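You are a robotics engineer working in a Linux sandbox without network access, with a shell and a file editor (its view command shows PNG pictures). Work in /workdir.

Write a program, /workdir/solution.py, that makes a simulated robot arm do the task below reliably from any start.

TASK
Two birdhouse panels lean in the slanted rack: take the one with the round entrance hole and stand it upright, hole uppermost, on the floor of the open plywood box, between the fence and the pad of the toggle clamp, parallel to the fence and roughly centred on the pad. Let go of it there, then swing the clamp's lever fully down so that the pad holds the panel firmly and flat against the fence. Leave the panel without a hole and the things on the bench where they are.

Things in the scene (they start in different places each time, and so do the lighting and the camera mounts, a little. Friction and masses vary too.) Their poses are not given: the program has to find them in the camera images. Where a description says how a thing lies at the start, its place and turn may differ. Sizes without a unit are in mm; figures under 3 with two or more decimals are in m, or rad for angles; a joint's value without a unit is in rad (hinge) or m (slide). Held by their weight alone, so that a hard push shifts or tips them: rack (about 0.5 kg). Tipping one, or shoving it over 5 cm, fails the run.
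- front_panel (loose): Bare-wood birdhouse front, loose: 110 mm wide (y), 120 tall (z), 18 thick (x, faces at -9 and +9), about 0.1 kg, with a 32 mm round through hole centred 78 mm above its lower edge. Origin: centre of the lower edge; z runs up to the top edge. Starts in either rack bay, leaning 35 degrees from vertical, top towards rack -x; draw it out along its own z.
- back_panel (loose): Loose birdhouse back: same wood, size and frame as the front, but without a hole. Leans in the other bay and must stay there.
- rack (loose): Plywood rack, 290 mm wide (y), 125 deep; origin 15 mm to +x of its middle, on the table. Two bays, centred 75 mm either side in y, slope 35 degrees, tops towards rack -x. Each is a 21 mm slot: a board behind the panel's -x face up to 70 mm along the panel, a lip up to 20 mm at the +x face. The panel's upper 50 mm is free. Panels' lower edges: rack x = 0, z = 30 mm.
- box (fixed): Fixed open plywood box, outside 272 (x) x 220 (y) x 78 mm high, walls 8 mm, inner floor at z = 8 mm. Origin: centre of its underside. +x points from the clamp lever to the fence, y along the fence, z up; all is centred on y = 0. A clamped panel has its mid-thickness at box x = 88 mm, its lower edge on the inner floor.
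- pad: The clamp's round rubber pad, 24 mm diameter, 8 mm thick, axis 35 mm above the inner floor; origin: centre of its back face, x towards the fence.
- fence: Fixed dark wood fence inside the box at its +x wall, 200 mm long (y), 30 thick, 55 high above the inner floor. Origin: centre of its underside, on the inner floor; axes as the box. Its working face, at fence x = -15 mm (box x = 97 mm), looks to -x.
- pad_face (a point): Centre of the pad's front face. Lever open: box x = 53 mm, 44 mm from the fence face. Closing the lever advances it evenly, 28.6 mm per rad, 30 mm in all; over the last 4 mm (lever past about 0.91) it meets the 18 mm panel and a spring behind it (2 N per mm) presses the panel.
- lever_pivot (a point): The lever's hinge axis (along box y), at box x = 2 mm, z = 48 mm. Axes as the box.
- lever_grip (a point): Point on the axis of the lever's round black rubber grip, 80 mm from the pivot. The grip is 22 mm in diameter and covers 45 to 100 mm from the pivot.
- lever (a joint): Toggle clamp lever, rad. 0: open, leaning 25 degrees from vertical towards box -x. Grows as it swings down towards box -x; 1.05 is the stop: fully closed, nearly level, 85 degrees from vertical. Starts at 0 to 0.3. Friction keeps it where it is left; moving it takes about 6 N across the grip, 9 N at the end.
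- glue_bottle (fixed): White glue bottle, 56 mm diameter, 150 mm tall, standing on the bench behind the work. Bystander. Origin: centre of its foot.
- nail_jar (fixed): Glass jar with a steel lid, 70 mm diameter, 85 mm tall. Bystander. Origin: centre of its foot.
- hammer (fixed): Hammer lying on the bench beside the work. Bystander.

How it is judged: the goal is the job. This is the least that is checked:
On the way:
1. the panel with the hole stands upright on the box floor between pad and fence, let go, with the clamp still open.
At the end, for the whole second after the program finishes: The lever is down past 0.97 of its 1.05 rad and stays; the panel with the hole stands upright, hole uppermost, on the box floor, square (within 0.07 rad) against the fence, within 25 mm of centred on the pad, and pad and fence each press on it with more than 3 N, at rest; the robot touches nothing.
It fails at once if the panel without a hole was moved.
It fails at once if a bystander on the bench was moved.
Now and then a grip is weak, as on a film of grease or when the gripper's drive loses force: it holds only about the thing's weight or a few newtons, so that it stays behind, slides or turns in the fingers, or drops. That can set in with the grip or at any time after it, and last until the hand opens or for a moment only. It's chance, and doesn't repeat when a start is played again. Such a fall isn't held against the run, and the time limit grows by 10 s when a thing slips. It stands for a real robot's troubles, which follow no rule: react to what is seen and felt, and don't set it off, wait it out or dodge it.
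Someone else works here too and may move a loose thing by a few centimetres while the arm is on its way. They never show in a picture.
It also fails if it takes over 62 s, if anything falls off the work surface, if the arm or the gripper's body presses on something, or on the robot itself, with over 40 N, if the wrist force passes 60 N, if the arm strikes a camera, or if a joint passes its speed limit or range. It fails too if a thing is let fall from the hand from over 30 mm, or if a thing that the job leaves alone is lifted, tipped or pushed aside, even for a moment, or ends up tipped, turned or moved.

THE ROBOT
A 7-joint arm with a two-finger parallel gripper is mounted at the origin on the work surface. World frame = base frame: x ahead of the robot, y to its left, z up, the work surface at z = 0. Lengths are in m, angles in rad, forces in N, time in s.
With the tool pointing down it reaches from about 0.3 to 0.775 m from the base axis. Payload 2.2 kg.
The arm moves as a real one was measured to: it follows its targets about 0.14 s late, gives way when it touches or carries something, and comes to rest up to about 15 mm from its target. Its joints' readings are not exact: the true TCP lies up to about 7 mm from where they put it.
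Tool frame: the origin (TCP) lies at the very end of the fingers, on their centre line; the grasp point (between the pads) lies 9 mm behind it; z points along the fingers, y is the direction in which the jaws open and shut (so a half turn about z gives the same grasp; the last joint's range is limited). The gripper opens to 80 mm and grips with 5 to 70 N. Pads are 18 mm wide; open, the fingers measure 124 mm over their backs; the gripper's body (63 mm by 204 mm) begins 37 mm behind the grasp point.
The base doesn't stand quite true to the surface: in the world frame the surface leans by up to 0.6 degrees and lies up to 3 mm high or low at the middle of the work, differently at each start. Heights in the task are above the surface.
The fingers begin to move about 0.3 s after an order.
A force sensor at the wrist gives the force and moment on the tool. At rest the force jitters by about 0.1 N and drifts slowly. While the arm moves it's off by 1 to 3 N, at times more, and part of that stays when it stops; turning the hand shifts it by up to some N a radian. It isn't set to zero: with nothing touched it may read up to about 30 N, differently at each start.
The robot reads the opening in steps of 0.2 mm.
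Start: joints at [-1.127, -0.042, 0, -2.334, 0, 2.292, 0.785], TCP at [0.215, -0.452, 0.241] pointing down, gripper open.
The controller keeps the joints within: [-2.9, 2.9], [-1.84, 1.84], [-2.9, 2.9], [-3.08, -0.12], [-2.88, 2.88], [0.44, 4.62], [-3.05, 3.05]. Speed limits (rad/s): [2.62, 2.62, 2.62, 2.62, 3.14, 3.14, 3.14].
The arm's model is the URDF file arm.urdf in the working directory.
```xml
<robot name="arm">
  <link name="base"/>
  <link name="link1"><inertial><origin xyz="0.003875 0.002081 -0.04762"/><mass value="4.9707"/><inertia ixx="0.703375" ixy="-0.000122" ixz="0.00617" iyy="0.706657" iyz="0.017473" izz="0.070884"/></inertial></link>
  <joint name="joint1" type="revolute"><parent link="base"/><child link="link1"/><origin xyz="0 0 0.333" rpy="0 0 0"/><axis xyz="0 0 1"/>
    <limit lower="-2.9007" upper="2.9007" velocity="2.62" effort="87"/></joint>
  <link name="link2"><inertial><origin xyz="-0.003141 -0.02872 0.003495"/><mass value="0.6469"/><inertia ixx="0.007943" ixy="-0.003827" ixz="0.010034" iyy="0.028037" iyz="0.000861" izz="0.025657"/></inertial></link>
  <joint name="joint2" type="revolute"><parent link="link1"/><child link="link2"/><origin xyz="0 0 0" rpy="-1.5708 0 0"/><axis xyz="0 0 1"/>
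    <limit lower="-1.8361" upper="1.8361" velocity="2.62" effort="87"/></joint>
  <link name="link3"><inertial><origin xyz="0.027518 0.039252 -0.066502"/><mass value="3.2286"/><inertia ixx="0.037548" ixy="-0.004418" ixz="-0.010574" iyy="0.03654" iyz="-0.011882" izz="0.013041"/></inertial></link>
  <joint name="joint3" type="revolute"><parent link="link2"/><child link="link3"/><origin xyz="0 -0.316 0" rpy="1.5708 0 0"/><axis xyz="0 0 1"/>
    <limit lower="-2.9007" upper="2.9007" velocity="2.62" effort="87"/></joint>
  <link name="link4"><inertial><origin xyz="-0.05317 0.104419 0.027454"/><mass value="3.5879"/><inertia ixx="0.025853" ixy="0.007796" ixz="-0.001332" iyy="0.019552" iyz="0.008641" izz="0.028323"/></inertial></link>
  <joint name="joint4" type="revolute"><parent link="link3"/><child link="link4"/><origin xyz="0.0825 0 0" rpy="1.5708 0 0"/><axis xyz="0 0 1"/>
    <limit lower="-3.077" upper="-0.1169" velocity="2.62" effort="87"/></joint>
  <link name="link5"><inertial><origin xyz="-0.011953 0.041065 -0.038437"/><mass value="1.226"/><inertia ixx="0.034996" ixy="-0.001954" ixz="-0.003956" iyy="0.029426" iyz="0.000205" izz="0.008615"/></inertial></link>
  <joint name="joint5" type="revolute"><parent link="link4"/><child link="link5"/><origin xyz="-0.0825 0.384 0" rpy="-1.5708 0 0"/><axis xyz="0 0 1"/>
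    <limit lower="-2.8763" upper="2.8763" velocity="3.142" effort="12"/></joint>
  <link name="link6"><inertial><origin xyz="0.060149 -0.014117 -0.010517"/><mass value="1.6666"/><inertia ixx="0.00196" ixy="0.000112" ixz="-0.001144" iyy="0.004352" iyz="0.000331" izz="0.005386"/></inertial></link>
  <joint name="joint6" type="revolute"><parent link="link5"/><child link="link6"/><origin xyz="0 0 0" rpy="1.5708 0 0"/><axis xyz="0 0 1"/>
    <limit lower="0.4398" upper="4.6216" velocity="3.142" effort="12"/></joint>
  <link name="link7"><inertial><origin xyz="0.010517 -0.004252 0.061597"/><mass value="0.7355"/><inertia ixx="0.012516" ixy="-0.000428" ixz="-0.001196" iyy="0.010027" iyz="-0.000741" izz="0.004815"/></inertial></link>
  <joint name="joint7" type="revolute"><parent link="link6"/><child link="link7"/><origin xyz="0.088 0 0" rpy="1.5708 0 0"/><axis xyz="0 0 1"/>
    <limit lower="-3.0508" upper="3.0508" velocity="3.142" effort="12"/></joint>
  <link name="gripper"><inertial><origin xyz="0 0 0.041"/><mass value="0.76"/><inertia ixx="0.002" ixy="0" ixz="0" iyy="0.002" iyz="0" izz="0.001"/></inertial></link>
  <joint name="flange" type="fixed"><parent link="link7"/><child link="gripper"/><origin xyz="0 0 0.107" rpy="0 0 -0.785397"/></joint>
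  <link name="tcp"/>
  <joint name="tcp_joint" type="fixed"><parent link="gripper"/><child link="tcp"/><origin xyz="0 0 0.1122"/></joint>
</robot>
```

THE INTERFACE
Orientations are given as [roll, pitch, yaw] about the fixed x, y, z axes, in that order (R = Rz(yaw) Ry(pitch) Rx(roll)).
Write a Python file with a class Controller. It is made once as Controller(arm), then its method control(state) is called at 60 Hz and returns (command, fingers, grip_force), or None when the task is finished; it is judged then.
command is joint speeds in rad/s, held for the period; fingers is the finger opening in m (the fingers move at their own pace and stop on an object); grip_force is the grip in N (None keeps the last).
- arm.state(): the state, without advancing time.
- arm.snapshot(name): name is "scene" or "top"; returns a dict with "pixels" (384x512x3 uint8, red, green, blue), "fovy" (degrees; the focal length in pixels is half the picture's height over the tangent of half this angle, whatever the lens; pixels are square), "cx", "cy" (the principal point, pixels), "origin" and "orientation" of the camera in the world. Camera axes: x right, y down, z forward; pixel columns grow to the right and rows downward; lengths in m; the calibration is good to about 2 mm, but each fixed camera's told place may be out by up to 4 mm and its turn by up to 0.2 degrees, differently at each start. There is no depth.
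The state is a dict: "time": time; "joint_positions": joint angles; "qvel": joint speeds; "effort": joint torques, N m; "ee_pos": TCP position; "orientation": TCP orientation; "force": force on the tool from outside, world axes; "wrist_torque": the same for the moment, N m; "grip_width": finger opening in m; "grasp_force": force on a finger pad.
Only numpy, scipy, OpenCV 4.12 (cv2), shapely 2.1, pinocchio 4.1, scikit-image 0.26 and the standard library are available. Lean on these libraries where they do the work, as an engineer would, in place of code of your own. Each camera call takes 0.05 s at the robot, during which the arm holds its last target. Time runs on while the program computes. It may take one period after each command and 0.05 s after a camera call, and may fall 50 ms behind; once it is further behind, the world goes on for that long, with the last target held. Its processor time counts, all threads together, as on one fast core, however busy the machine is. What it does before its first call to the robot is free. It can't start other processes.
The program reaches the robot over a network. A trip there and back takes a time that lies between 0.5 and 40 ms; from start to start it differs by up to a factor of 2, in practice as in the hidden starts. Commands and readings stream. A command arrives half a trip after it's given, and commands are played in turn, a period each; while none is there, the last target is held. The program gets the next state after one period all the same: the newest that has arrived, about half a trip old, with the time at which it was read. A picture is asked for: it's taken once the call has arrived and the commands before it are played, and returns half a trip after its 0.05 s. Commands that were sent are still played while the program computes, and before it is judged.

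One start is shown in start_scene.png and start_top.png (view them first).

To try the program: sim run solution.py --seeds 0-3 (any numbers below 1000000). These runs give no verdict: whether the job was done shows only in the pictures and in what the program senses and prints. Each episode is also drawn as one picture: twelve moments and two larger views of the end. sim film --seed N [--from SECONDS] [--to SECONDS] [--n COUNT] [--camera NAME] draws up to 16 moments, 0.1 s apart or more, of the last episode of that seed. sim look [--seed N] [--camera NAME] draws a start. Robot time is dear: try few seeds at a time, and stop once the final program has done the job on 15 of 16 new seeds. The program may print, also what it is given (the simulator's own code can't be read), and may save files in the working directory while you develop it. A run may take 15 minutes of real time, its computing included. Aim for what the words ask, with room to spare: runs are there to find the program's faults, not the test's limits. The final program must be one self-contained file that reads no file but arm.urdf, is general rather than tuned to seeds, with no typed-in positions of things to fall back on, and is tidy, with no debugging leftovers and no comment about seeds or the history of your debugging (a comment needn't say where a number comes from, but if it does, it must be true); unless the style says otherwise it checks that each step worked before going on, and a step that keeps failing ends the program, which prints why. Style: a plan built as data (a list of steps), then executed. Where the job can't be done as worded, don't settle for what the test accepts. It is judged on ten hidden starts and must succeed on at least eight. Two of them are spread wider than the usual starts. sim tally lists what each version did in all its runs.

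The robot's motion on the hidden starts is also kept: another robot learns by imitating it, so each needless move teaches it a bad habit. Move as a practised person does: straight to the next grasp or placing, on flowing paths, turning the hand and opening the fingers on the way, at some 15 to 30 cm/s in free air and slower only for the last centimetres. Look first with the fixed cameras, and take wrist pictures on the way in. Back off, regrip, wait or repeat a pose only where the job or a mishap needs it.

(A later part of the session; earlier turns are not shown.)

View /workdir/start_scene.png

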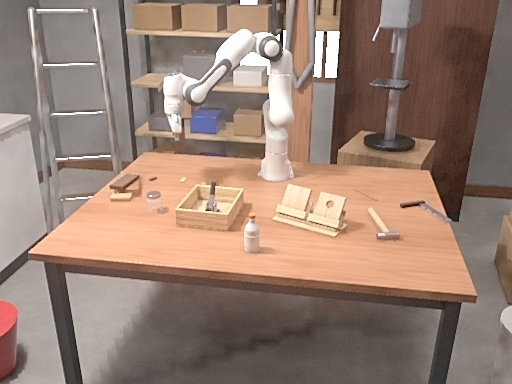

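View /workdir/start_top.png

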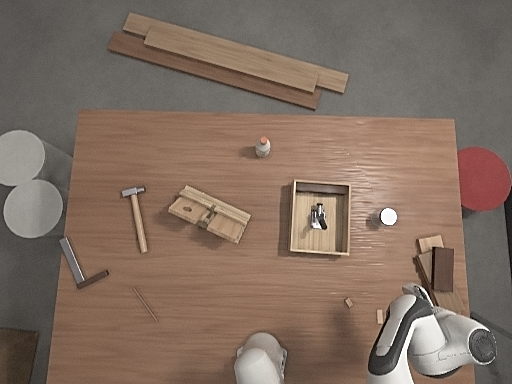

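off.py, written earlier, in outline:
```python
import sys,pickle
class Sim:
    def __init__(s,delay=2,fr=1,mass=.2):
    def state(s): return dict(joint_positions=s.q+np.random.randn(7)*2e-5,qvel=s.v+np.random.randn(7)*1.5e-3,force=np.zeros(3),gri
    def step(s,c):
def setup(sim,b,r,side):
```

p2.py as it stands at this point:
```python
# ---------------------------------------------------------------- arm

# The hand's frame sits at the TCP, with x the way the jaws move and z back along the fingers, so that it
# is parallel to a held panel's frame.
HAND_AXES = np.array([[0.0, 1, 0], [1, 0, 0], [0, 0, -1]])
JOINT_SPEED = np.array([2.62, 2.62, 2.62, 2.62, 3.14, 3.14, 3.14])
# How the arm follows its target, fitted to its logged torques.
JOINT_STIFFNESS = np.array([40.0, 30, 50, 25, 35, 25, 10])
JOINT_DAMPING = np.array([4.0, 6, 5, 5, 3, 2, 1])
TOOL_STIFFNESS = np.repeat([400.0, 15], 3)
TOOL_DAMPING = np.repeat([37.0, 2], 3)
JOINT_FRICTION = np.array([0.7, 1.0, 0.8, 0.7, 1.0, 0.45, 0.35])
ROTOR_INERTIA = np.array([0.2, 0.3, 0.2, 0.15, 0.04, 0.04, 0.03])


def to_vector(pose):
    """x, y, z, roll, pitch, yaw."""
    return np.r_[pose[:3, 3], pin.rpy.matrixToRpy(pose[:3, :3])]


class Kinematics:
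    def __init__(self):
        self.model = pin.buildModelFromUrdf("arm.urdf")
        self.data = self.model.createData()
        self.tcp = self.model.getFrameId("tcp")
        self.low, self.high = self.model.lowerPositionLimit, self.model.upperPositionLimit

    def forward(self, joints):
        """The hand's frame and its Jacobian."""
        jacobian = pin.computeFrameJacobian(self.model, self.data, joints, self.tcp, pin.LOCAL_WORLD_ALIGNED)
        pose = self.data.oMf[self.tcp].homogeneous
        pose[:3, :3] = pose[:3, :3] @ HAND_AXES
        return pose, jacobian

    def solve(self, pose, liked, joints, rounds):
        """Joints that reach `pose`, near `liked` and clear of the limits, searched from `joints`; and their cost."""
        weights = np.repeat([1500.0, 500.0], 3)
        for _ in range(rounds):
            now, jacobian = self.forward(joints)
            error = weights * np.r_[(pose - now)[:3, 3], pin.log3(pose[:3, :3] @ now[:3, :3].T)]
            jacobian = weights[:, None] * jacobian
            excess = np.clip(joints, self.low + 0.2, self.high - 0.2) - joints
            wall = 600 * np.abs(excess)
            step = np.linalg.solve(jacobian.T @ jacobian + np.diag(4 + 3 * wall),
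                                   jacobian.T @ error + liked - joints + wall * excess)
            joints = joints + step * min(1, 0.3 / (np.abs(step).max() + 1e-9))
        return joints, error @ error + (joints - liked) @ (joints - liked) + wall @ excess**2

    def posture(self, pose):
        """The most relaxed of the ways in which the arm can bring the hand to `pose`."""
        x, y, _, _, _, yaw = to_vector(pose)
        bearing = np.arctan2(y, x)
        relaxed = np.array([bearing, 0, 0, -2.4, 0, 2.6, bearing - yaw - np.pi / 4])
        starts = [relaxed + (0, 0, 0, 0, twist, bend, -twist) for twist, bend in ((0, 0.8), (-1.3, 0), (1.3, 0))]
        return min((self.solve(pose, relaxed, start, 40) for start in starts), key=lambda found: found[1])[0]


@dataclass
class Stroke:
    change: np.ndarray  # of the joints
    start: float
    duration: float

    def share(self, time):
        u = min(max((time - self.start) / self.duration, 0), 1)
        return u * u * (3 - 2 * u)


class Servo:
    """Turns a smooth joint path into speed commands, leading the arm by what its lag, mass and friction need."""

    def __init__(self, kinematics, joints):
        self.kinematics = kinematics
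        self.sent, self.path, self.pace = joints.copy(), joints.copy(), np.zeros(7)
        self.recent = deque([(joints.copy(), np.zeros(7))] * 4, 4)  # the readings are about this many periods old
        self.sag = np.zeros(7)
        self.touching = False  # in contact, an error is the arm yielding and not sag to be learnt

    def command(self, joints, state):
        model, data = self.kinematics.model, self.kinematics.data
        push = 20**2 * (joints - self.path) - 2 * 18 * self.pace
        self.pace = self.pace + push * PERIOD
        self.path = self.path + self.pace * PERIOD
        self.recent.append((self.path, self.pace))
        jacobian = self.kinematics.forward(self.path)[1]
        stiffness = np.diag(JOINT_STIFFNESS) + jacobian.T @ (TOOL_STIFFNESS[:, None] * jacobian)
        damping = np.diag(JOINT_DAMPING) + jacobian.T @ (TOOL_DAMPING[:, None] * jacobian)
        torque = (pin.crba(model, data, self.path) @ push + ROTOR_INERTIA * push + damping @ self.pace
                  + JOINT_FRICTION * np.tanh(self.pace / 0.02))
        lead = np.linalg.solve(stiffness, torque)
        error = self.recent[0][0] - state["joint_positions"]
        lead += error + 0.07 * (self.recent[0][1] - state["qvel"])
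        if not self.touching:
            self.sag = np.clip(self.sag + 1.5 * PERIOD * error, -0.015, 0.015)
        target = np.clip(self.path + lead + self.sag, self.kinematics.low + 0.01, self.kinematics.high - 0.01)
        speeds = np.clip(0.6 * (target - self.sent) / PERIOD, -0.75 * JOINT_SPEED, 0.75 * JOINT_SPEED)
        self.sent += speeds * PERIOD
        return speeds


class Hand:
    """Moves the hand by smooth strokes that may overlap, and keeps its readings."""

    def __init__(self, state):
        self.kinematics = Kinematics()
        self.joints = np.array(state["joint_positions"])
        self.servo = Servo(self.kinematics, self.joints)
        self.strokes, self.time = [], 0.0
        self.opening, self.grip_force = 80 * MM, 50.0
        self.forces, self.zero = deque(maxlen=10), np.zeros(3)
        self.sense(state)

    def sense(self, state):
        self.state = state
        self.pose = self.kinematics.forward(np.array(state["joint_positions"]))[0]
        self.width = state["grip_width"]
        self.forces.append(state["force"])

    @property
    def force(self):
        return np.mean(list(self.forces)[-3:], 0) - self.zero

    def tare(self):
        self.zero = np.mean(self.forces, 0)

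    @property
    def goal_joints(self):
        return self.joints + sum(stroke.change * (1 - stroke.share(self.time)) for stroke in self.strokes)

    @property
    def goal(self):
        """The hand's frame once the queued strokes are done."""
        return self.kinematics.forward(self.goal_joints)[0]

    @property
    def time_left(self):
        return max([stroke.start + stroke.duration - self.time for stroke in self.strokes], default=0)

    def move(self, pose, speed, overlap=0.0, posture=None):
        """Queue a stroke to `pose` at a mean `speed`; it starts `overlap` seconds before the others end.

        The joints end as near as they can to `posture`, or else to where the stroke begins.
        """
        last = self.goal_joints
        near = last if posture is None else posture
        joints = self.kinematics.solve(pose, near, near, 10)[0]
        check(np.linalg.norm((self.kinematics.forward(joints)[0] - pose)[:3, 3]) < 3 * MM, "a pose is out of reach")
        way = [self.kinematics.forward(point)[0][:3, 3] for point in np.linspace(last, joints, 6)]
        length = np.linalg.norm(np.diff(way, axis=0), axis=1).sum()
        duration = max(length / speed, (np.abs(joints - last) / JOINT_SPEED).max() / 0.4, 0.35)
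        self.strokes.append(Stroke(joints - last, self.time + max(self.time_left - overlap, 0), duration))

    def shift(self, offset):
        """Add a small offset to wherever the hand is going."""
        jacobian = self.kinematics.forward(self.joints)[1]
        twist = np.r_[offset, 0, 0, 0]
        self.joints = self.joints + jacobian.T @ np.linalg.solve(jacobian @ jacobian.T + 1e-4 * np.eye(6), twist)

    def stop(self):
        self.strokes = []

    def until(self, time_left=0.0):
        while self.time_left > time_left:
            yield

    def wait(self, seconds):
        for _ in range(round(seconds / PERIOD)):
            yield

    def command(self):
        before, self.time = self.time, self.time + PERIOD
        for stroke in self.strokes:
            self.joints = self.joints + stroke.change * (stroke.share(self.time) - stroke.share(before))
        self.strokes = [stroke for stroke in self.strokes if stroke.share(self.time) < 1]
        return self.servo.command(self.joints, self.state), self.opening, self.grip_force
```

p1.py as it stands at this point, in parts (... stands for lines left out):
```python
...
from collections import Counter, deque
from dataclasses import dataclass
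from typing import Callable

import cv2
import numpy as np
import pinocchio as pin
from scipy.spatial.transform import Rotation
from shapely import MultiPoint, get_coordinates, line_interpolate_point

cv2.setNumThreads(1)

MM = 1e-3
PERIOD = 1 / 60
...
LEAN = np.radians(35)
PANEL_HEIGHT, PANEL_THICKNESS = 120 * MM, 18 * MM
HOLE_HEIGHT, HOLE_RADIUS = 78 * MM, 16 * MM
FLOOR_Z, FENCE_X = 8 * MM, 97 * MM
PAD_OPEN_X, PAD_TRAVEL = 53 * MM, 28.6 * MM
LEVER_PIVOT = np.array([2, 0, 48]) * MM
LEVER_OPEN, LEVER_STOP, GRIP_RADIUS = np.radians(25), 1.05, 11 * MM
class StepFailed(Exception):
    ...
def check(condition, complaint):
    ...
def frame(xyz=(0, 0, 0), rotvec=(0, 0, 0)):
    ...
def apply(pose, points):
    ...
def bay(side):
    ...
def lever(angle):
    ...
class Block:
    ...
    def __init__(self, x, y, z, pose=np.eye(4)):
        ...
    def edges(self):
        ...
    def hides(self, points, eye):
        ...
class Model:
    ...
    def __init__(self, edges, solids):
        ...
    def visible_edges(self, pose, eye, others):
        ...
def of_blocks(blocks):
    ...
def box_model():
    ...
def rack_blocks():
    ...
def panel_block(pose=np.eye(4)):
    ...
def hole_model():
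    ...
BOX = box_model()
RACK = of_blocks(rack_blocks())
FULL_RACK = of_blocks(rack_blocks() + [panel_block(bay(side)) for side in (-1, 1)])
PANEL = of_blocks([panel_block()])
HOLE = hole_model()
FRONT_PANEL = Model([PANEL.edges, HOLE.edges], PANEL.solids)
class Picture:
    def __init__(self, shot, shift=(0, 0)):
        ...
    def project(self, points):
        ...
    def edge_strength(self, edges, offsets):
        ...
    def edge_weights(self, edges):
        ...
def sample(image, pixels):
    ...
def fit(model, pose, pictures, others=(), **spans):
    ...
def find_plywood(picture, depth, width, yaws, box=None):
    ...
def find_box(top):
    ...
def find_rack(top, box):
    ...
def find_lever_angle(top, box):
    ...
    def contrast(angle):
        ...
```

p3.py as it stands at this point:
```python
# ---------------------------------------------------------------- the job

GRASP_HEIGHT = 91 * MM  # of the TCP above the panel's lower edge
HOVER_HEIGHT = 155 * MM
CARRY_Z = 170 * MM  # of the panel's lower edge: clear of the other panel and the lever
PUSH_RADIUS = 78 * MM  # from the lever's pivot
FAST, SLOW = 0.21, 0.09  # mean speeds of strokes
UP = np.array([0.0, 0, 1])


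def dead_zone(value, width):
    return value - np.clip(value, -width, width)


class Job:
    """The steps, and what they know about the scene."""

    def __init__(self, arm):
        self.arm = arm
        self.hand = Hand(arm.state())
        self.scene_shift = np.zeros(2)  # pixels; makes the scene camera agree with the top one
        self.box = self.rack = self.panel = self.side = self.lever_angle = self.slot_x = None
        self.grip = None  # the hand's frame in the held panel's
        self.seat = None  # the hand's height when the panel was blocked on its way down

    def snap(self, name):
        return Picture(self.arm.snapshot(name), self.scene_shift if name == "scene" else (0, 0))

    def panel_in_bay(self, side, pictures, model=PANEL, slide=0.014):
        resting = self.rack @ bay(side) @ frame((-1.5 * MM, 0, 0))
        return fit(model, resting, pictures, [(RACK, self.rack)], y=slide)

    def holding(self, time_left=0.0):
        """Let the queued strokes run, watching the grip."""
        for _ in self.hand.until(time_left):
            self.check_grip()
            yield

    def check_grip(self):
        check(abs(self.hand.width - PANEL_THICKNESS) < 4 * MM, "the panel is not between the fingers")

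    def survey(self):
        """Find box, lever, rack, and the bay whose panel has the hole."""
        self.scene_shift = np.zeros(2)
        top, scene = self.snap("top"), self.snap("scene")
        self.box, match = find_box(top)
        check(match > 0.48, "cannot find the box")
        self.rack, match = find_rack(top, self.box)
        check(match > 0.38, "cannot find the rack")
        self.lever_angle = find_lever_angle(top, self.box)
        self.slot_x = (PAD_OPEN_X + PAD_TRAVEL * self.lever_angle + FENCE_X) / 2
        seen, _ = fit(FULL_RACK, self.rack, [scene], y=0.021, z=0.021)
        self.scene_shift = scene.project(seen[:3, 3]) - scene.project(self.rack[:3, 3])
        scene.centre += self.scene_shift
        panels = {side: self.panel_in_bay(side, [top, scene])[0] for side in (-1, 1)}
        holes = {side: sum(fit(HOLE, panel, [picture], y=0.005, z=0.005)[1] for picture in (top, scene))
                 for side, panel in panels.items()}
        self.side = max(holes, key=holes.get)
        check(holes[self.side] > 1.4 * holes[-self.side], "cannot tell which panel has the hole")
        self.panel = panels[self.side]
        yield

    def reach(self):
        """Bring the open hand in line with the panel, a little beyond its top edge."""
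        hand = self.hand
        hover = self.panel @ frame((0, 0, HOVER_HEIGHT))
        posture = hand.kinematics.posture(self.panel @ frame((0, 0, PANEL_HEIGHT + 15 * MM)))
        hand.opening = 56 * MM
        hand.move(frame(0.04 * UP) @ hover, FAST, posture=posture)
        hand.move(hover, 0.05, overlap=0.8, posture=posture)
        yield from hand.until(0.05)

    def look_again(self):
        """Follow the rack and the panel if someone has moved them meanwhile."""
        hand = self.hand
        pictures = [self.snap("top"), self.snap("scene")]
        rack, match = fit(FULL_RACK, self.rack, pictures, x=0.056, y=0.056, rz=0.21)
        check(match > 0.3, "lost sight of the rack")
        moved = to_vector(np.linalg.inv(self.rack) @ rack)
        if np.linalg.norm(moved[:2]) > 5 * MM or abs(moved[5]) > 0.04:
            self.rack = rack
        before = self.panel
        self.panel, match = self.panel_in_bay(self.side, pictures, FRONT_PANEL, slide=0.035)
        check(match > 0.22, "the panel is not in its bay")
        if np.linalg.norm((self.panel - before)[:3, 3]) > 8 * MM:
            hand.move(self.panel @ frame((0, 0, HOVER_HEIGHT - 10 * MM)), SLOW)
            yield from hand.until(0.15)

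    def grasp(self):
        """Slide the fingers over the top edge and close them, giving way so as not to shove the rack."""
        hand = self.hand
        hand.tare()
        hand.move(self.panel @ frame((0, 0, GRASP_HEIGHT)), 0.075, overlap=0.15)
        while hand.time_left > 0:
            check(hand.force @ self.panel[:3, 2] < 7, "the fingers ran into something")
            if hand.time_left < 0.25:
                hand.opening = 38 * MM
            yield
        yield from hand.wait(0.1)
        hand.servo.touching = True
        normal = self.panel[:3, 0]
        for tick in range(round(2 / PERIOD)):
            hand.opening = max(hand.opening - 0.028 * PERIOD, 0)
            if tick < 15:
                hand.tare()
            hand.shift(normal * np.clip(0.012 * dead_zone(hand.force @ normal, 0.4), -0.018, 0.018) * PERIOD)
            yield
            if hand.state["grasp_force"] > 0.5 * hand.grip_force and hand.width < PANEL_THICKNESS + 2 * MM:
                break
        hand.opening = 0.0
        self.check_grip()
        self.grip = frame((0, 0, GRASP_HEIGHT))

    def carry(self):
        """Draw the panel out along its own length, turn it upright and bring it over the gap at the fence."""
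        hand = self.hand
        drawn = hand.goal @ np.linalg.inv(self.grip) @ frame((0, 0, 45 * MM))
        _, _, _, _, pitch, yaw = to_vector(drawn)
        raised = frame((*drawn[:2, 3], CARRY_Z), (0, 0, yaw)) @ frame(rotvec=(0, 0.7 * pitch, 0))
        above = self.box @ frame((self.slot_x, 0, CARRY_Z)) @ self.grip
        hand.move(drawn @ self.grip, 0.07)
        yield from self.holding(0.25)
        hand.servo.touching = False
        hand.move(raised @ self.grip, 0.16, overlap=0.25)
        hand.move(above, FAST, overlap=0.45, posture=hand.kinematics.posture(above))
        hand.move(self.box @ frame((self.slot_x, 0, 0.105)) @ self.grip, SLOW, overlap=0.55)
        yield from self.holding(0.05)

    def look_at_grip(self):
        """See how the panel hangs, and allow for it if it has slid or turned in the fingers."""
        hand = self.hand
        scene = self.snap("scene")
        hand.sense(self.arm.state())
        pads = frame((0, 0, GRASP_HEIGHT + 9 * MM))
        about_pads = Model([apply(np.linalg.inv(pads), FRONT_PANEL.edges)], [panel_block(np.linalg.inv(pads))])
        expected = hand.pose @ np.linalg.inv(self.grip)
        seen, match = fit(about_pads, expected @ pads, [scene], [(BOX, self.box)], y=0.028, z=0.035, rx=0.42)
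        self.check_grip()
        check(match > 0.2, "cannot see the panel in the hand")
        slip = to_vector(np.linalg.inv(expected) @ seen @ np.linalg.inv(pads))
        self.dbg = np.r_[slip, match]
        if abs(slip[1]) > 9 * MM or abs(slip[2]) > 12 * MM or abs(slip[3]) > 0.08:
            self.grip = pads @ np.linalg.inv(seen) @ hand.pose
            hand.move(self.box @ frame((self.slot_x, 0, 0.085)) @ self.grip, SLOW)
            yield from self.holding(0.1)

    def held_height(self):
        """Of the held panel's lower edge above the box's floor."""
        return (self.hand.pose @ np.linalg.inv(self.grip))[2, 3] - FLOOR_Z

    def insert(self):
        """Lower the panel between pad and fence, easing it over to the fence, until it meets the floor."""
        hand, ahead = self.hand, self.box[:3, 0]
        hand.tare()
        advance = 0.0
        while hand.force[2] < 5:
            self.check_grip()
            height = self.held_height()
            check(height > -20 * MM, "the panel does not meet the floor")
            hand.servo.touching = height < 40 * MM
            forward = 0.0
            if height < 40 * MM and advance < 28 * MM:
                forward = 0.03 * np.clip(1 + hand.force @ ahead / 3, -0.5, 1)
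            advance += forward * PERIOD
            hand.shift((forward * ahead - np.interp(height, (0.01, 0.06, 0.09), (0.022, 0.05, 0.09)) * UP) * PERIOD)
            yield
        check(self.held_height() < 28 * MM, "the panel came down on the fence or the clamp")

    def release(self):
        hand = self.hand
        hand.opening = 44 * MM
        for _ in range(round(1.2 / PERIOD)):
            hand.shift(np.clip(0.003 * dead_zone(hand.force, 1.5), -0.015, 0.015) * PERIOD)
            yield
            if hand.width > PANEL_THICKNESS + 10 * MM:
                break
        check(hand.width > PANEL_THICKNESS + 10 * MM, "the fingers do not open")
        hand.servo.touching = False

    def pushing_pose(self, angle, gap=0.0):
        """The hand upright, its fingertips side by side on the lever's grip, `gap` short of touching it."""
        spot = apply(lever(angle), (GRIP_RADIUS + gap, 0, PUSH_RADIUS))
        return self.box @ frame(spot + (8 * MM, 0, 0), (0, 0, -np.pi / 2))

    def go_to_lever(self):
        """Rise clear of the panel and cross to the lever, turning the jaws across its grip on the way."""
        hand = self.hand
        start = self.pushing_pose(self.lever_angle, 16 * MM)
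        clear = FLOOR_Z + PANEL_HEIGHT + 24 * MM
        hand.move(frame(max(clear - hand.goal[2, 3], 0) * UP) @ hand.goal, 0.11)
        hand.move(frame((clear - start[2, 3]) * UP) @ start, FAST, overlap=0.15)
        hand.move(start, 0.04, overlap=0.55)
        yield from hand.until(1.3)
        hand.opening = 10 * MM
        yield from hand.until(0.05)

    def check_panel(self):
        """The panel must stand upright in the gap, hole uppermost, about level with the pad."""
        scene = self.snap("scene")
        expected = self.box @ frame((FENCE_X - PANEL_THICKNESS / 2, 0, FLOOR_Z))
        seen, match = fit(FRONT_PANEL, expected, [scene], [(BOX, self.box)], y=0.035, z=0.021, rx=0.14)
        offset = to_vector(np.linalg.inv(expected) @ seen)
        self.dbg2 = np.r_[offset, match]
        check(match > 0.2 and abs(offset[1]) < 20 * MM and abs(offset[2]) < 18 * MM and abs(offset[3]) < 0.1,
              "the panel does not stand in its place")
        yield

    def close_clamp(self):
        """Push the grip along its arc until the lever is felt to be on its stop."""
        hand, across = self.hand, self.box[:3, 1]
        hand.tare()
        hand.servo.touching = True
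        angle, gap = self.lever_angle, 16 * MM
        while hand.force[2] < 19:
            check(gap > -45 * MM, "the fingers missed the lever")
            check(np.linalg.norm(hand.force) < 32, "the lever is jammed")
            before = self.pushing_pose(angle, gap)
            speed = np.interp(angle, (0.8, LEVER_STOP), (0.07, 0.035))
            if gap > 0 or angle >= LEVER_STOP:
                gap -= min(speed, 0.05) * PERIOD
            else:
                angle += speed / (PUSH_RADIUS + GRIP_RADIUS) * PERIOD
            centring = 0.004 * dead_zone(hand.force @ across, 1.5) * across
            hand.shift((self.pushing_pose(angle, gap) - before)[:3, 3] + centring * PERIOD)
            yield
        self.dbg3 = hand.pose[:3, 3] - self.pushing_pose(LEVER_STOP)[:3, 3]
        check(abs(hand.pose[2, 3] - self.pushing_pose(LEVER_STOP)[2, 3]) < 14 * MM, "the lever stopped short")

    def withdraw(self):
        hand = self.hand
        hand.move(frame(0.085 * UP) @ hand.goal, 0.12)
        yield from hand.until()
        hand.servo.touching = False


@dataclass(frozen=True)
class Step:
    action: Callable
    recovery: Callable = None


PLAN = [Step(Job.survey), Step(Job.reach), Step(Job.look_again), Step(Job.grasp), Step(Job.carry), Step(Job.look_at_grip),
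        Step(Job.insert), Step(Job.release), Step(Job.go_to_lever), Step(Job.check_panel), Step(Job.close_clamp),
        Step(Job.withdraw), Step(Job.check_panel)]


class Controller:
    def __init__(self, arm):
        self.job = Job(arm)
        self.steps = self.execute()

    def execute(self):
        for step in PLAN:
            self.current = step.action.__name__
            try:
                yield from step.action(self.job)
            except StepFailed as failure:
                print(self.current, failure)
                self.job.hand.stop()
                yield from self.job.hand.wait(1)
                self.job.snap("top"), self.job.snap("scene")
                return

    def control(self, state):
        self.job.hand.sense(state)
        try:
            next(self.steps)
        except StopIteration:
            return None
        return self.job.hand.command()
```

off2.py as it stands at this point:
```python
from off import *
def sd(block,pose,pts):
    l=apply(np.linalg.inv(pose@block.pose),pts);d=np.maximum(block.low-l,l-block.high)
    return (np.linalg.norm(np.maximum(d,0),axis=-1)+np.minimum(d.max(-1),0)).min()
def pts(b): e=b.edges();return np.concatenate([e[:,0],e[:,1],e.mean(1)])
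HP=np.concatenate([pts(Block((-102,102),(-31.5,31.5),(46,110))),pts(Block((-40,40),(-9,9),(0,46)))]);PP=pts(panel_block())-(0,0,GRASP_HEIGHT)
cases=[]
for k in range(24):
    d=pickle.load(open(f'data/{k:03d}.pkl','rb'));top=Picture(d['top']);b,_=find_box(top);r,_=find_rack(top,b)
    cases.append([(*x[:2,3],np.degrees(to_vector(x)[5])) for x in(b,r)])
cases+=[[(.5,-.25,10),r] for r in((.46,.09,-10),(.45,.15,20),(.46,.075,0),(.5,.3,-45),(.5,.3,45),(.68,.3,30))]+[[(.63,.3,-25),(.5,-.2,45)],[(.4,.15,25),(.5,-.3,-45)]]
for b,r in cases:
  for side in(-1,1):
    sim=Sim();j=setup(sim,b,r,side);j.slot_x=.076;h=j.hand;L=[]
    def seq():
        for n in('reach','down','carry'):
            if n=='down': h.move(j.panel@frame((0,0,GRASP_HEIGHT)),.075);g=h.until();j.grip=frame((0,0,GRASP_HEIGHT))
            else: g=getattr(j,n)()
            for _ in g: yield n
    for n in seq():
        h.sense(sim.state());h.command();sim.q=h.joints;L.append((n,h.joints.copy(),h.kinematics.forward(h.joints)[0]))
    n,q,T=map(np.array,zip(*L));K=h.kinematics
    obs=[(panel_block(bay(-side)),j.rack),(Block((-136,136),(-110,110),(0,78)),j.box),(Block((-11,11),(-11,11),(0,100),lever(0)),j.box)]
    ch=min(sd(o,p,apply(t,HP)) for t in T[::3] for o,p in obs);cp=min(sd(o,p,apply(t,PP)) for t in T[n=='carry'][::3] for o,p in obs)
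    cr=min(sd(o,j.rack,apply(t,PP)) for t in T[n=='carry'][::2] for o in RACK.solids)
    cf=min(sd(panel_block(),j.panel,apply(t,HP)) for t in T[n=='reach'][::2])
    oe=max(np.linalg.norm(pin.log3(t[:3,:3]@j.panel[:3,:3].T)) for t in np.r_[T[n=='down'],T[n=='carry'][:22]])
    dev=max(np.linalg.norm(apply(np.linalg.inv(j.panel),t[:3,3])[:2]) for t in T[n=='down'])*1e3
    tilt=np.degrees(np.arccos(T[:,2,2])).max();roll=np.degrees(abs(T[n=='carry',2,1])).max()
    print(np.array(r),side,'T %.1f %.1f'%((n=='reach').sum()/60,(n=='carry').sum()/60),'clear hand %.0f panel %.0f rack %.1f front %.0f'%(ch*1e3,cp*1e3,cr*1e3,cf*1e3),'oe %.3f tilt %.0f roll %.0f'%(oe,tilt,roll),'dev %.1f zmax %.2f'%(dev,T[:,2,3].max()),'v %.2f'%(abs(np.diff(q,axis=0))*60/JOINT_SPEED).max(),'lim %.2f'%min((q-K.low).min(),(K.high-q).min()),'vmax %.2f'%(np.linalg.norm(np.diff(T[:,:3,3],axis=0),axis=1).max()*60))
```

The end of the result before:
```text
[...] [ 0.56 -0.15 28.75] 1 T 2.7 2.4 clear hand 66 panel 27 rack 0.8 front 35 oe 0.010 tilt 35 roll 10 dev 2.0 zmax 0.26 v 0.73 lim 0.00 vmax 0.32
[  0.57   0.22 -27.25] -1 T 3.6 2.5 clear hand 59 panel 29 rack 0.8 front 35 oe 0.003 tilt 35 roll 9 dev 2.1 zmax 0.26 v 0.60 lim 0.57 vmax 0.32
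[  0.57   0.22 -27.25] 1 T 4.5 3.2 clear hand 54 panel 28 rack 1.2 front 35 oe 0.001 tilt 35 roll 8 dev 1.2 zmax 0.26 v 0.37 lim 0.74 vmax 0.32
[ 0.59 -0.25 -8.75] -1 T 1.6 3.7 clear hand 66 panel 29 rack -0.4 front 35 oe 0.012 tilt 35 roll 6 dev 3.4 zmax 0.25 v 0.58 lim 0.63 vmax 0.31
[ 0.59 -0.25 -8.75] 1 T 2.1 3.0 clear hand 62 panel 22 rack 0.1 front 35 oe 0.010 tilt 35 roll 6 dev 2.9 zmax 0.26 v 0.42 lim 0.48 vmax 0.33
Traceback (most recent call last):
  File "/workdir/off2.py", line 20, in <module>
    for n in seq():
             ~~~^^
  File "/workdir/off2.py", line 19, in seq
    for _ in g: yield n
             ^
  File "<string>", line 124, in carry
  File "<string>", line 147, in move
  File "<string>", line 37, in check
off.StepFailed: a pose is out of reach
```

```bash
cd /workdir; python3 - <<'E'
s=open('p2.py').read()
i=s.index('    def solve('); j=s.index('class Servo')
s=s[:i]+'''    def error(self, joints, pose):
        """The twist that takes the hand from where `joints` put it to `pose`, and the Jacobian."""
        now, jacobian = self.forward(joints)
        return np.concatenate([(pose - now)[:3, 3], pin.log3(pose[:3, :3] @ now[:3, :3].T)]), jacobian

    def excess(self, joints):
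        """How far the joints are from keeping a comfortable margin to their limits."""
        return np.clip(joints, self.low + 0.2, self.high - 0.2) - joints

    def posture(self, pose):
        """The most relaxed of the ways in which the arm can bring the hand to `pose`."""
        x, y, _, _, _, yaw = to_vector(pose)
        bearing = np.arctan2(y, x)
        relaxed = np.array([bearing, 0, 0, -2.4, 0, 2.6, bearing - yaw - np.pi / 4])
        weights = np.repeat([1000.0, 300.0], 3)
        found = []
        for twist, bend in ((0, 0.8), (-1.3, 0), (1.3, 0)):
            joints = relaxed + (0, 0, 0, 0, twist, bend, -twist)
            for _ in range(40):
                error, jacobian = self.error(joints, pose)
                error, jacobian, excess = weights * error, weights[:, None] * jacobian, self.excess(joints)
                wall = 1000 * np.abs(excess)
                step = np.linalg.solve(jacobian.T @ jacobian + np.diag(3 + 3 * wall),
                                       jacobian.T @ error + relaxed - joints + wall * excess)
                joints = joints + step * min(1, 0.3 / (np.abs(step).max() + 1e-9))
            found.append((error @ error + np.sum((joints - relaxed) ** 2) + wall @ excess**2, joints))
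        return min(found, key=lambda option: option[0])[1]

    def smooth_path(self, poses, guess, interval, posture):
        """Smooth joint knots, `interval` apart, that follow `poses`: closely near both ends, loosely in free air."""
        count = len(poses)
        spots = poses[:, :3, 3]
        from_ends = np.minimum(*(np.linalg.norm(spots - spots[end], axis=1) for end in (0, -1)))
        slack = np.maximum(from_ends - 45 * MM, 0)[:, None]
        weights = 1 / np.minimum(np.repeat([0.4 * MM, 0.003], 3) + slack * np.repeat([0.1, 0.8], 3),
                                 (0.03, 0.03, 0.004, 0.1, 0.1, 0.3))
        pace = np.diff(np.eye(count), axis=0) / interval
        push = np.diff(pace, axis=0, prepend=0, append=0) / interval
        effort = np.kron(pace.T @ pace + 0.1 * push.T @ push, np.eye(7))
        pull = np.zeros((count, 7))
        pull[-1] = 0 if posture is None else 30
        ending = guess[-1]

        def linearise(knots):
            errors, jacobians = (np.array(part) for part in zip(*map(self.error, knots, poses)))
            errors, jacobians = weights * errors, weights[:, :, None] * jacobians
            excess, away, flat = self.excess(knots), ending - knots, knots.ravel()
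            wall = 300.0 * (excess != 0)
            cost = np.sum(errors**2) + np.sum(wall * excess**2 + pull * away**2) + flat @ effort @ flat
            slope = (np.einsum("kij,ki->kj", jacobians, errors) + wall * excess + pull * away).ravel() - effort @ flat
            curve = block_diag(*(jacobians.transpose(0, 2, 1) @ jacobians)) + effort + np.diag((wall + pull).ravel())
            return cost, slope[7:], curve[7:, 7:]

        knots, damping = guess, 10.0
        cost, slope, curve = linearise(knots)
        for _ in range(25):
            step = solve(curve + damping * np.eye(len(curve)), slope, assume_a="pos", check_finite=False)
            trial = knots + np.r_[np.zeros(7), step].reshape(-1, 7)
            result = linearise(trial)
            if result[0] >= cost:
                damping *= 5
                continue
            knots, (cost, slope, curve), damping = trial, result, damping / 2
            if np.abs(step).max() < 0.005:
                break
        return knots


@dataclass
class Leg:
    """A straight piece of a path, to `pose` at a mean `speed`, begun `overlap` seconds before the last piece ends."""
    pose: np.ndarray
    speed: float
    overlap: float = 0.0


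@dataclass
class Stroke:
    """A change of the joints over time."""
    spline: CubicSpline
    start: float

    @property
    def end(self):
        return self.start + self.spline.x[-1]

    def at(self, time):
        return self.spline(min(max(time, self.start), self.end) - self.start)


'''+s[j:]
i=s.index('    @property\n    def goal_joints'); j=s.index('    def shift')
s=s[:i]+'''    @property
    def goal_joints(self):
        return self.joints + sum(stroke.at(stroke.end) - stroke.at(self.time) for stroke in self.strokes)

    @property
    def goal(self):
        """The hand's frame once the queued strokes are done."""
        return self.kinematics.forward(self.goal_joints)[0]

    @property
    def time_left(self):
        return max([stroke.end - self.time for stroke in self.strokes], default=0)

    def follow(self, *legs, posture=None):
        """Set off along the legs, blended into one stroke, from where the hand is already going.

        With a `posture`, the arm changes over to it on the way.
        """
        joints = self.goal_joints
        turns = np.zeros(7) if posture is None else posture - joints
        corners = np.array([to_vector(self.goal)] + [to_vector(leg.pose) for leg in legs])
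        changes = np.diff(corners, axis=0)
        lengths = np.linalg.norm(changes[:, :3], axis=1)
        durations = np.max([lengths / [leg.speed for leg in legs], np.abs(changes[:, 3:]).max(1) / 1.3,
                            np.full(len(legs), 0.35)], 0)
        longest = np.argmax(lengths)
        durations[longest] = max(durations[longest], np.max(np.abs(turns) / JOINT_SPEED) / 0.4)
        ends = np.cumsum(durations - [leg.overlap for leg in legs])
        times = np.linspace(0, ends.max(), int(np.clip(ends.max() / 0.1, 6, 28)))
        u = np.clip((times[:, None] - ends + durations) / durations, 0, 1)
        shares = u * u * (3 - 2 * u)
        poses = np.array([pin.SE3(pin.rpy.rpyToMatrix(v[3:]), v[:3]).homogeneous for v in corners[0] + shares @ changes])
        knots = self.kinematics.smooth_path(poses, joints + shares[:, [longest]] * turns, times[1], posture)
        check(np.linalg.norm(self.kinematics.error(knots[-1], poses[-1])[0][:3]) < 3 * MM, "a pose is out of reach")
        haste = np.max(np.abs(np.diff(knots, axis=0)) / times[1] / JOINT_SPEED) / 0.62
        self.strokes.append(Stroke(CubicSpline(times * max(haste, 1), knots, bc_type="clamped"), self.time))

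'''+s[j:]
s=s.replace("stroke.change * (stroke.share(self.time) - stroke.share(before))","stroke.at(self.time) - stroke.at(before)").replace("if stroke.share(self.time) < 1]","if stroke.end > self.time]")
open('p2.py','w').write(s)
s=open('p1.py').read().replace("from scipy.spatial","from scipy.interpolate import CubicSpline\nfrom scipy.linalg import block_diag, solve\nfrom scipy.spatial");open('p1.py','w').write(s)
s=open('p3.py').read()
s=s.replace('''        hand.move(frame(0.04 * UP) @ hover, FAST, posture=posture)
        hand.move(hover, 0.05, overlap=0.8, posture=posture)
''','''        hand.follow(Leg(frame(0.04 * UP) @ hover, FAST), Leg(hover, 0.04, overlap=0.8), posture=posture)
''')
s=s.replace("hand.move(self.panel @ frame((0, 0, HOVER_HEIGHT - 10 * MM)), SLOW)","hand.follow(Leg(self.panel @ frame((0, 0, HOVER_HEIGHT - 10 * MM)), SLOW))")
s=s.replace("hand.move(self.panel @ frame((0, 0, GRASP_HEIGHT)), 0.075, overlap=0.15)","hand.follow(Leg(self.panel @ frame((0, 0, GRASP_HEIGHT)), 0.075))")
s=s.replace('''        hand.move(drawn @ self.grip, 0.07)
        yield from self.holding(0.25)
        hand.servo.touching = False
        hand.move(raised @ self.grip, 0.16, overlap=0.25)
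        hand.move(above, FAST, overlap=0.45, posture=hand.kinematics.posture(above))
        hand.move(self.box @ frame((self.slot_x, 0, 0.105)) @ self.grip, SLOW, overlap=0.55)
''','''        lowered = self.box @ frame((self.slot_x, 0, 0.105)) @ self.grip
        hand.follow(Leg(drawn @ self.grip, 0.07), Leg(raised @ self.grip, 0.16, overlap=0.25),
                    Leg(above, FAST, overlap=0.45), Leg(lowered, SLOW, overlap=0.55),
                    posture=hand.kinematics.posture(lowered))
        yield from self.holding(hand.time_left - 0.6)
        hand.servo.touching = False
''')
s=s.replace("hand.move(self.box @ frame((self.slot_x, 0, 0.085)) @ self.grip, SLOW)","hand.follow(Leg(self.box @ frame((self.slot_x, 0, 0.085)) @ self.grip, SLOW))")
s=s.replace('''        hand.move(frame(max(clear - hand.goal[2, 3], 0) * UP) @ hand.goal, 0.11)
        hand.move(frame((clear - start[2, 3]) * UP) @ start, FAST, overlap=0.15)
        hand.move(start, 0.04, overlap=0.55)
''','''        hand.follow(Leg(frame(max(clear - hand.goal[2, 3], 0) * UP) @ hand.goal, 0.11),
                    Leg(frame((clear - start[2, 3]) * UP) @ start, FAST, overlap=0.15),
                    Leg(start, 0.04, overlap=0.55), posture=hand.kinematics.posture(start))
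''')
s=s.replace("hand.move(frame(0.085 * UP) @ hand.goal, 0.12)","hand.follow(Leg(frame(0.085 * UP) @ hand.goal, 0.12))")
open('p3.py','w').write(s)
s=open('off2.py').read().replace("h.move(j.panel@frame((0,0,GRASP_HEIGHT)),.075)","h.follow(Leg(j.panel@frame((0,0,GRASP_HEIGHT)),.075))")
s=s.replace("    for n in seq():\n","    tm=0;t0=time.process_time()\n    for n in seq():\n        tm=max(tm,time.process_time()-t0);t0=time.process_time()\n").replace("'v %.2f'","'cpu %.2f'%tm,'v %.2f'").replace("from off import *","from off import *\nimport time")
open('off2.py','w').write(s)
E
OPENBLAS_NUM_THREADS=1 python3 off2.py
```

```text
[ 0.63  0.25 -3.53] -1 T 3.5 2.3 clear hand 66 panel 29 rack 1.3 front 35 oe 0.001 tilt 35 roll 2 dev 0.1 zmax 0.26 cpu 0.02 v 0.42 lim 0.35 vmax 0.32
[ 0.63  0.25 -3.53] 1 T 4.2 3.0 clear hand 66 panel 28 rack 1.4 front 35 oe 0.000 tilt 35 roll 1 dev 0.1 zmax 0.26 cpu 0.01 v 0.35 lim 0.32 vmax 0.32
[ 0.61 -0.12 20.75] -1 T 2.5 3.0 clear hand 66 panel 28 rack 1.4 front 35 oe 0.000 tilt 35 roll 2 dev 0.0 zmax 0.26 cpu 0.01 v 0.53 lim 0.55 vmax 0.32
[ 0.61 -0.12 20.75] 1 T 3.3 2.7 clear hand 66 panel 28 rack 1.2 front 35 oe 0.002 tilt 35 roll 3 dev 0.0 zmax 0.26 cpu 0.01 v 0.62 lim 0.10 vmax 0.25
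[0.57 0.26 4.78] -1 T 6.1 2.4 clear hand 66 panel 29 rack 1.3 front 35 oe 0.002 tilt 39 roll 7 dev 0.0 zmax 0.26 cpu 0.02 v 0.62 lim 0.14 vmax 0.31
[0.57 0.26 4.78] 1 T 4.1 3.0 clear hand 66 panel 29 rack 1.4 front 35 oe 0.000 tilt 35 roll 2 dev 0.0 zmax 0.26 cpu 0.01 v 0.42 lim 0.23 vmax 0.32
[ 0.48 -0.16  4.75] -1 T 2.6 3.4 clear hand 66 panel 29 rack 1.2 front 35 oe 0.002 tilt 40 roll 11 dev 0.0 zmax 0.26 cpu 0.01 v 0.62 lim 0.32 vmax 0.31
[ 0.48 -0.16  4.75] 1 T 2.3 2.7 clear hand 66 panel 28 rack 1.2 front 35 oe 0.001 tilt 35 roll 4 dev 0.0 zmax 0.26 cpu 0.01 v 0.49 lim 0.08 vmax 0.32
[0.58 0.15 4.28] -1 T 3.0 2.1 clear hand 64 panel 29 rack 1.3 front 35 oe 0.001 tilt 35 roll 3 dev 0.0 zmax 0.26 cpu 0.02 v 0.46 lim 0.19 vmax 0.32
[0.58 0.15 4.28] 1 T 6.4 2.8 clear hand 66 panel 28 rack 1.2 front 35 oe 0.002 tilt 39 roll 6 dev 0.0 zmax 0.26 cpu 0.02 v 0.62 lim 0.15 vmax 0.31
[  0.57  -0.19 -28.  ] -1 T 2.6 3.2 clear hand 66 panel 29 rack 1.4 front 35 oe 0.002 tilt 35 roll 2 dev 0.0 zmax 0.26 cpu 0.01 v 0.62 lim 0.33 vmax 0.32
[  0.57  -0.19 -28.  ] 1 T 2.5 2.5 clear hand 66 panel 28 rack 1.3 front 35 oe 0.001 tilt 35 roll 2 dev 0.1 zmax 0.26 cpu 0.02 v 0.54 lim 0.48 vmax 0.32
[ 0.57  0.24 18.09] -1 T 3.3 2.1 clear hand 66 panel 29 rack 1.3 front 35 oe 0.001 tilt 35 roll 1 dev 0.0 zmax 0.26 cpu 0.01 v 0.43 lim 0.19 vmax 0.32
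[ 0.57  0.24 18.09] 1 T 5.8 2.8 clear hand 66 panel 29 rack 1.3 front 35 oe 0.002 tilt 38 roll 5 dev 0.0 zmax 0.26 cpu 0.02 v 0.63 lim 0.14 vmax 0.31
[ 0.6  -0.25 -1.44] -1 T 2.2 3.8 clear hand 66 panel 28 rack 1.0 front 35 oe 0.001 tilt 35 roll 2 dev 0.0 zmax 0.26 cpu 0.01 v 0.49 lim 0.61 vmax 0.32
[ 0.6  -0.25 -1.44] 1 T 2.2 3.1 clear hand 66 panel 27 rack 1.4 front 35 oe 0.001 tilt 35 roll 5 dev 0.0 zmax 0.26 cpu 0.01 v 0.33 lim 0.42 vmax 0.31
[  0.48   0.16 -22.65] -1 T 3.0 3.0 clear hand 66 panel 28 rack 1.4 front 35 oe 0.001 tilt 35 roll 1 dev 0.1 zmax 0.26 cpu 0.01 v 0.57 lim 0.13 vmax 0.32
[  0.48   0.16 -22.65] 1 T 3.7 2.9 clear hand 65 panel 29 rack 1.3 front 35 oe 0.001 tilt 35 roll 2 dev 0.0 zmax 0.26 cpu 0.01 v 0.50 lim 0.20 vmax 0.31
[  0.65  -0.3  -11.72] -1 T 2.1 4.2 clear hand 66 panel 28 rack 1.4 front 35 oe 0.000 tilt 35 roll 2 dev 0.0 zmax 0.26 cpu 0.01 v 0.45 lim 0.72 vmax 0.32
[  0.65  -0.3  -11.72] 1 T 2.3 3.5 clear hand 66 panel 28 rack 1.1 front 35 oe 0.001 tilt 35 roll 2 dev 0.0 zmax 0.26 cpu 0.01 v 0.31 lim 0.61 vmax 0.32
[  0.5    0.1  -14.19] -1 T 2.7 2.5 clear hand 66 panel 29 rack 1.3 front 35 oe 0.002 tilt 35 roll 5 dev 0.1 zmax 0.26 cpu 0.02 v 0.60 lim 0.09 vmax 0.32
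[  0.5    0.1  -14.19] 1 T 3.4 3.0 clear hand 66 panel 28 rack 1.4 front 35 oe 0.001 tilt 35 roll 2 dev 0.0 zmax 0.26 cpu 0.01 v 0.54 lim 0.19 vmax 0.32
[0.43 0.34 0.28] -1 T 3.6 3.0 clear hand 66 panel 29 rack 1.4 front 35 oe 0.002 tilt 39 roll 12 dev 0.0 zmax 0.26 cpu 0.01 v 0.63 lim 0.08 vmax 0.39
[0.43 0.34 0.28] 1 T 4.3 3.7 clear hand 66 panel 28 rack 1.0 front 35 oe 0.001 tilt 35 roll 1 dev 0.0 zmax 0.26 cpu 0.01 v 0.38 lim 0.16 vmax 0.34
[ 0.46 -0.25 -9.81] -1 T 2.7 3.7 clear hand 66 panel 28 rack 0.9 front 35 oe 0.002 tilt 40 roll 10 dev 0.0 zmax 0.26 cpu 0.02 v 0.63 lim 0.33 vmax 0.31
[ 0.46 -0.25 -9.81] 1 T 2.1 3.0 clear hand 66 panel 27 rack 1.4 front 35 oe 0.001 tilt 35 roll 4 dev 0.1 zmax 0.26 cpu 0.01 v 0.43 lim 0.14 vmax 0.31
[  0.59  -0.16 -33.44] -1 T 3.4 2.8 clear hand 66 panel 29 rack 1.2 front 35 oe 0.002 tilt 35 roll 6 dev 0.0 zmax 0.26 cpu 0.02 v 0.62 lim 0.33 vmax 0.32
[  0.59  -0.16 -33.44] 1 T 2.6 2.1 clear hand 66 panel 29 rack 1.3 front 35 oe 0.001 tilt 35 roll 1 dev 0.1 zmax 0.26 cpu 0.01 v 0.49 lim 0.52 vmax 0.32
[ 0.53 -0.15 -4.  ] -1 T 2.2 3.0 clear hand 66 panel 28 rack 1.4 front 35 oe 0.002 tilt 36 roll 12 dev 0.0 zmax 0.26 cpu 0.01 v 0.50 lim 0.36 vmax 0.31
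[ 0.53 -0.15 -4.  ] 1 T 2.3 2.3 clear hand 66 panel 29 rack 1.3 front 35 oe 0.001 tilt 35 roll 2 dev 0.1 zmax 0.26 cpu 0.01 v 0.45 lim 0.15 vmax 0.31
[  0.49   0.16 -20.28] -1 T 3.3 2.7 clear hand 66 panel 27 rack 1.2 front 35 oe 0.002 tilt 38 roll 11 dev 0.0 zmax 0.26 cpu 0.02 v 0.62 lim 0.10 vmax 0.32
[  0.49   0.16 -20.28] 1 T 3.7 3.3 clear hand 66 panel 28 rack 1.4 front 35 oe 0.001 tilt 35 roll 1 dev 0.0 zmax 0.26 cpu 0.01 v 0.43 lim 0.20 vmax 0.32
[ 0.64 -0.11 42.09] -1 T 3.0 3.1 clear hand 66 panel 29 rack 1.5 front 35 oe 0.000 tilt 35 roll 1 dev 0.1 zmax 0.26 cpu 0.02 v 0.62 lim 0.60 vmax 0.32
[ 0.64 -0.11 42.09] 1 T 3.4 2.9 clear hand 66 panel 29 rack 1.3 front 35 oe 0.001 tilt 35 roll 1 dev 0.0 zmax 0.26 cpu 0.01 v 0.62 lim 0.17 vmax 0.26
[ 0.47  0.25 17.16] -1 T 3.2 2.7 clear hand 66 panel 28 rack 1.3 front 35 oe 0.001 tilt 35 roll 0 dev 0.0 zmax 0.26 cpu 0.01 v 0.44 lim 0.05 vmax 0.33
[ 0.47  0.25 17.16] 1 T 3.8 3.4 clear hand 66 panel 28 rack 1.1 front 35 oe 0.002 tilt 36 roll 10 dev 0.0 zmax 0.26 cpu 0.02 v 0.50 lim 0.09 vmax 0.36
[ 0.52 -0.09  3.25] -1 T 2.3 2.9 clear hand 66 panel 28 rack 1.3 front 35 oe 0.002 tilt 37 roll 10 dev 0.0 zmax 0.26 cpu 0.01 v 0.49 lim 0.31 vmax 0.31
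[ 0.52 -0.09  3.25] 1 T 2.5 2.2 clear hand 66 panel 28 rack 1.3 front 35 oe 0.001 tilt 35 roll 2 dev 0.1 zmax 0.26 cpu 0.01 v 0.48 lim 0.08 vmax 0.32
[ 0.62 -0.15 12.  ] -1 T 2.4 3.4 clear hand 66 panel 29 rack 1.3 front 35 oe 0.001 tilt 35 roll 2 dev 0.0 zmax 0.26 cpu 0.01 v 0.50 lim 0.57 vmax 0.31
[ 0.62 -0.15 12.  ] 1 T 2.4 2.7 clear hand 66 panel 28 rack 1.2 front 35 oe 0.001 tilt 35 roll 7 dev 0.0 zmax 0.26 cpu 0.01 v 0.43 lim 0.35 vmax 0.32
[ 0.56 -0.15 28.75] -1 T 3.5 2.9 clear hand 66 panel 28 rack 1.3 front 35 oe 0.001 tilt 35 roll 1 dev 0.0 zmax 0.26 cpu 0.01 v 0.62 lim 0.33 vmax 0.32
[ 0.56 -0.15 28.75] 1 T 3.5 2.8 clear hand 66 panel 28 rack 1.2 front 35 oe 0.003 tilt 35 roll 2 dev 0.0 zmax 0.26 cpu 0.01 v 0.62 lim 0.00 vmax 0.25
[  0.57   0.22 -27.25] -1 T 3.5 2.6 clear hand 66 panel 29 rack 1.3 front 35 oe 0.001 tilt 35 roll 2 dev 0.0 zmax 0.26 cpu 0.01 v 0.51 lim 0.25 vmax 0.31
[  0.57   0.22 -27.25] 1 T 4.2 3.1 clear hand 66 panel 29 rack 1.5 front 35 oe 0.001 tilt 35 roll 1 dev 0.0 zmax 0.26 cpu 0.01 v 0.33 lim 0.32 vmax 0.32
[ 0.59 -0.25 -8.75] -1 T 2.1 3.5 clear hand 66 panel 29 rack 1.1 front 35 oe 0.001 tilt 35 roll 3 dev 0.0 zmax 0.26 cpu 0.01 v 0.43 lim 0.57 vmax 0.32
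[ 0.59 -0.25 -8.75] 1 T 2.2 2.8 clear hand 66 panel 28 rack 1.3 front 35 oe 0.001 tilt 35 roll 4 dev 0.1 zmax 0.26 cpu 0.01 v 0.35 lim 0.45 vmax 0.32
[0.48 0.24 6.37] -1 T 3.2 2.6 clear hand 66 panel 28 rack 1.2 front 35 oe 0.001 tilt 35 roll 4 dev 0.0 zmax 0.26 cpu 0.02 v 0.47 lim 0.11 vmax 0.33
[0.48 0.24 6.37] 1 T 3.9 3.2 clear hand 66 panel 29 rack 1.4 front 35 oe 0.001 tilt 35 roll 1 dev 0.0 zmax 0.26 cpu 0.01 v 0.52 lim 0.16 vmax 0.33
[  0.46   0.09 -10.  ] -1 T 2.6 2.3 clear hand 66 panel 28 rack 1.3 front 35 oe 0.001 tilt 35 roll 2 dev 0.1 zmax 0.26 cpu 0.01 v 0.58 lim -0.06 vmax 0.32
[  0.46   0.09 -10.  ] 1 T 3.3 2.9 clear hand 64 panel 28 rack 1.2 front 35 oe 0.002 tilt 38 roll 10 dev 0.0 zmax 0.26 cpu 0.02 v 0.63 lim 0.10 vmax 0.36
[ 0.45  0.15 20.  ] -1 T 2.7 2.4 clear hand 66 panel 28 rack 1.3 front 35 oe 0.001 tilt 35 roll 5 dev 0.0 zmax 0.26 cpu 0.01 v 0.50 lim 0.02 vmax 0.32
[ 0.45  0.15 20.  ] 1 T 3.3 3.1 clear hand 66 panel 28 rack 1.4 front 35 oe 0.001 tilt 35 roll 1 dev 0.0 zmax 0.26 cpu 0.01 v 0.52 lim -0.04 vmax 0.34
[0.46 0.07 0.  ] -1 T 2.5 2.2 clear hand 66 panel 28 rack 1.3 front 35 oe 0.001 tilt 35 roll 1 dev 0.0 zmax 0.26 cpu 0.01 v 0.58 lim -0.08 vmax 0.32
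[0.46 0.07 0.  ] 1 T 3.1 2.8 clear hand 66 panel 29 rack 1.2 front 35 oe 0.002 tilt 36 roll 6 dev 0.0 zmax 0.26 cpu 0.02 v 0.58 lim 0.07 vmax 0.35
[  0.5   0.3 -45. ] -1 T 3.9 3.4 clear hand 66 panel 28 rack 1.2 front 35 oe 0.001 tilt 35 roll 1 dev 0.0 zmax 0.26 cpu 0.01 v 0.48 lim 0.19 vmax 0.32
[  0.5   0.3 -45. ] 1 T 4.5 3.8 clear hand 50 panel 28 rack 1.1 front 35 oe 0.001 tilt 35 roll 1 dev 0.0 zmax 0.26 cpu 0.01 v 0.42 lim 0.29 vmax 0.32
[ 0.5  0.3 45. ] -1 T 3.5 2.9 clear hand 66 panel 28 rack 1.3 front 35 oe 0.001 tilt 35 roll 6 dev 0.0 zmax 0.26 cpu 0.02 v 0.46 lim 0.17 vmax 0.33
[ 0.5  0.3 45. ] 1 T 3.8 3.5 clear hand 66 panel 29 rack 1.1 front 35 oe 0.001 tilt 35 roll 5 dev 0.1 zmax 0.26 cpu 0.01 v 0.37 lim 0.12 vmax 0.35
[ 0.68  0.3  30.  ] -1 T 3.8 2.9 clear hand 66 panel 28 rack 1.4 front 35 oe 0.000 tilt 35 roll 1 dev 0.0 zmax 0.26 cpu 0.01 v 0.29 lim 0.41 vmax 0.32
[ 0.68  0.3  30.  ] 1 T 4.2 3.5 clear hand 66 panel 29 rack 1.2 front 35 oe 0.001 tilt 35 roll 0 dev 0.1 zmax 0.26 cpu 0.01 v 0.30 lim 0.29 vmax 0.32
[ 0.5 -0.2 45. ] -1 T 3.8 3.6 clear hand 66 panel 28 rack 1.1 front 35 oe 0.001 tilt 35 roll 2 dev 0.0 zmax 0.26 cpu 0.01 v 0.62 lim 0.19 vmax 0.31
[ 0.5 -0.2 45. ] 1 T 3.7 3.4 clear hand 66 panel 28 rack 1.2 front 35 oe 0.001 tilt 35 roll 2 dev 0.0 zmax 0.26 cpu 0.02 v 0.63 lim 0.08 vmax 0.31
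[  0.5  -0.3 -45. ] -1 T 3.2 3.1 clear hand 66 panel 28 rack 1.5 front 35 oe 0.002 tilt 35 roll 6 dev 0.0 zmax 0.26 cpu 0.01 v 0.63 lim 0.27 vmax 0.32
[  0.5  -0.3 -45. ] 1 T 3.0 2.6 clear hand 63 panel 28 rack 1.2 front 35 oe 0.001 tilt 35 roll 5 dev 0.0 zmax 0.26 cpu 0.02 v 0.62 lim 0.42 vmax 0.32
```

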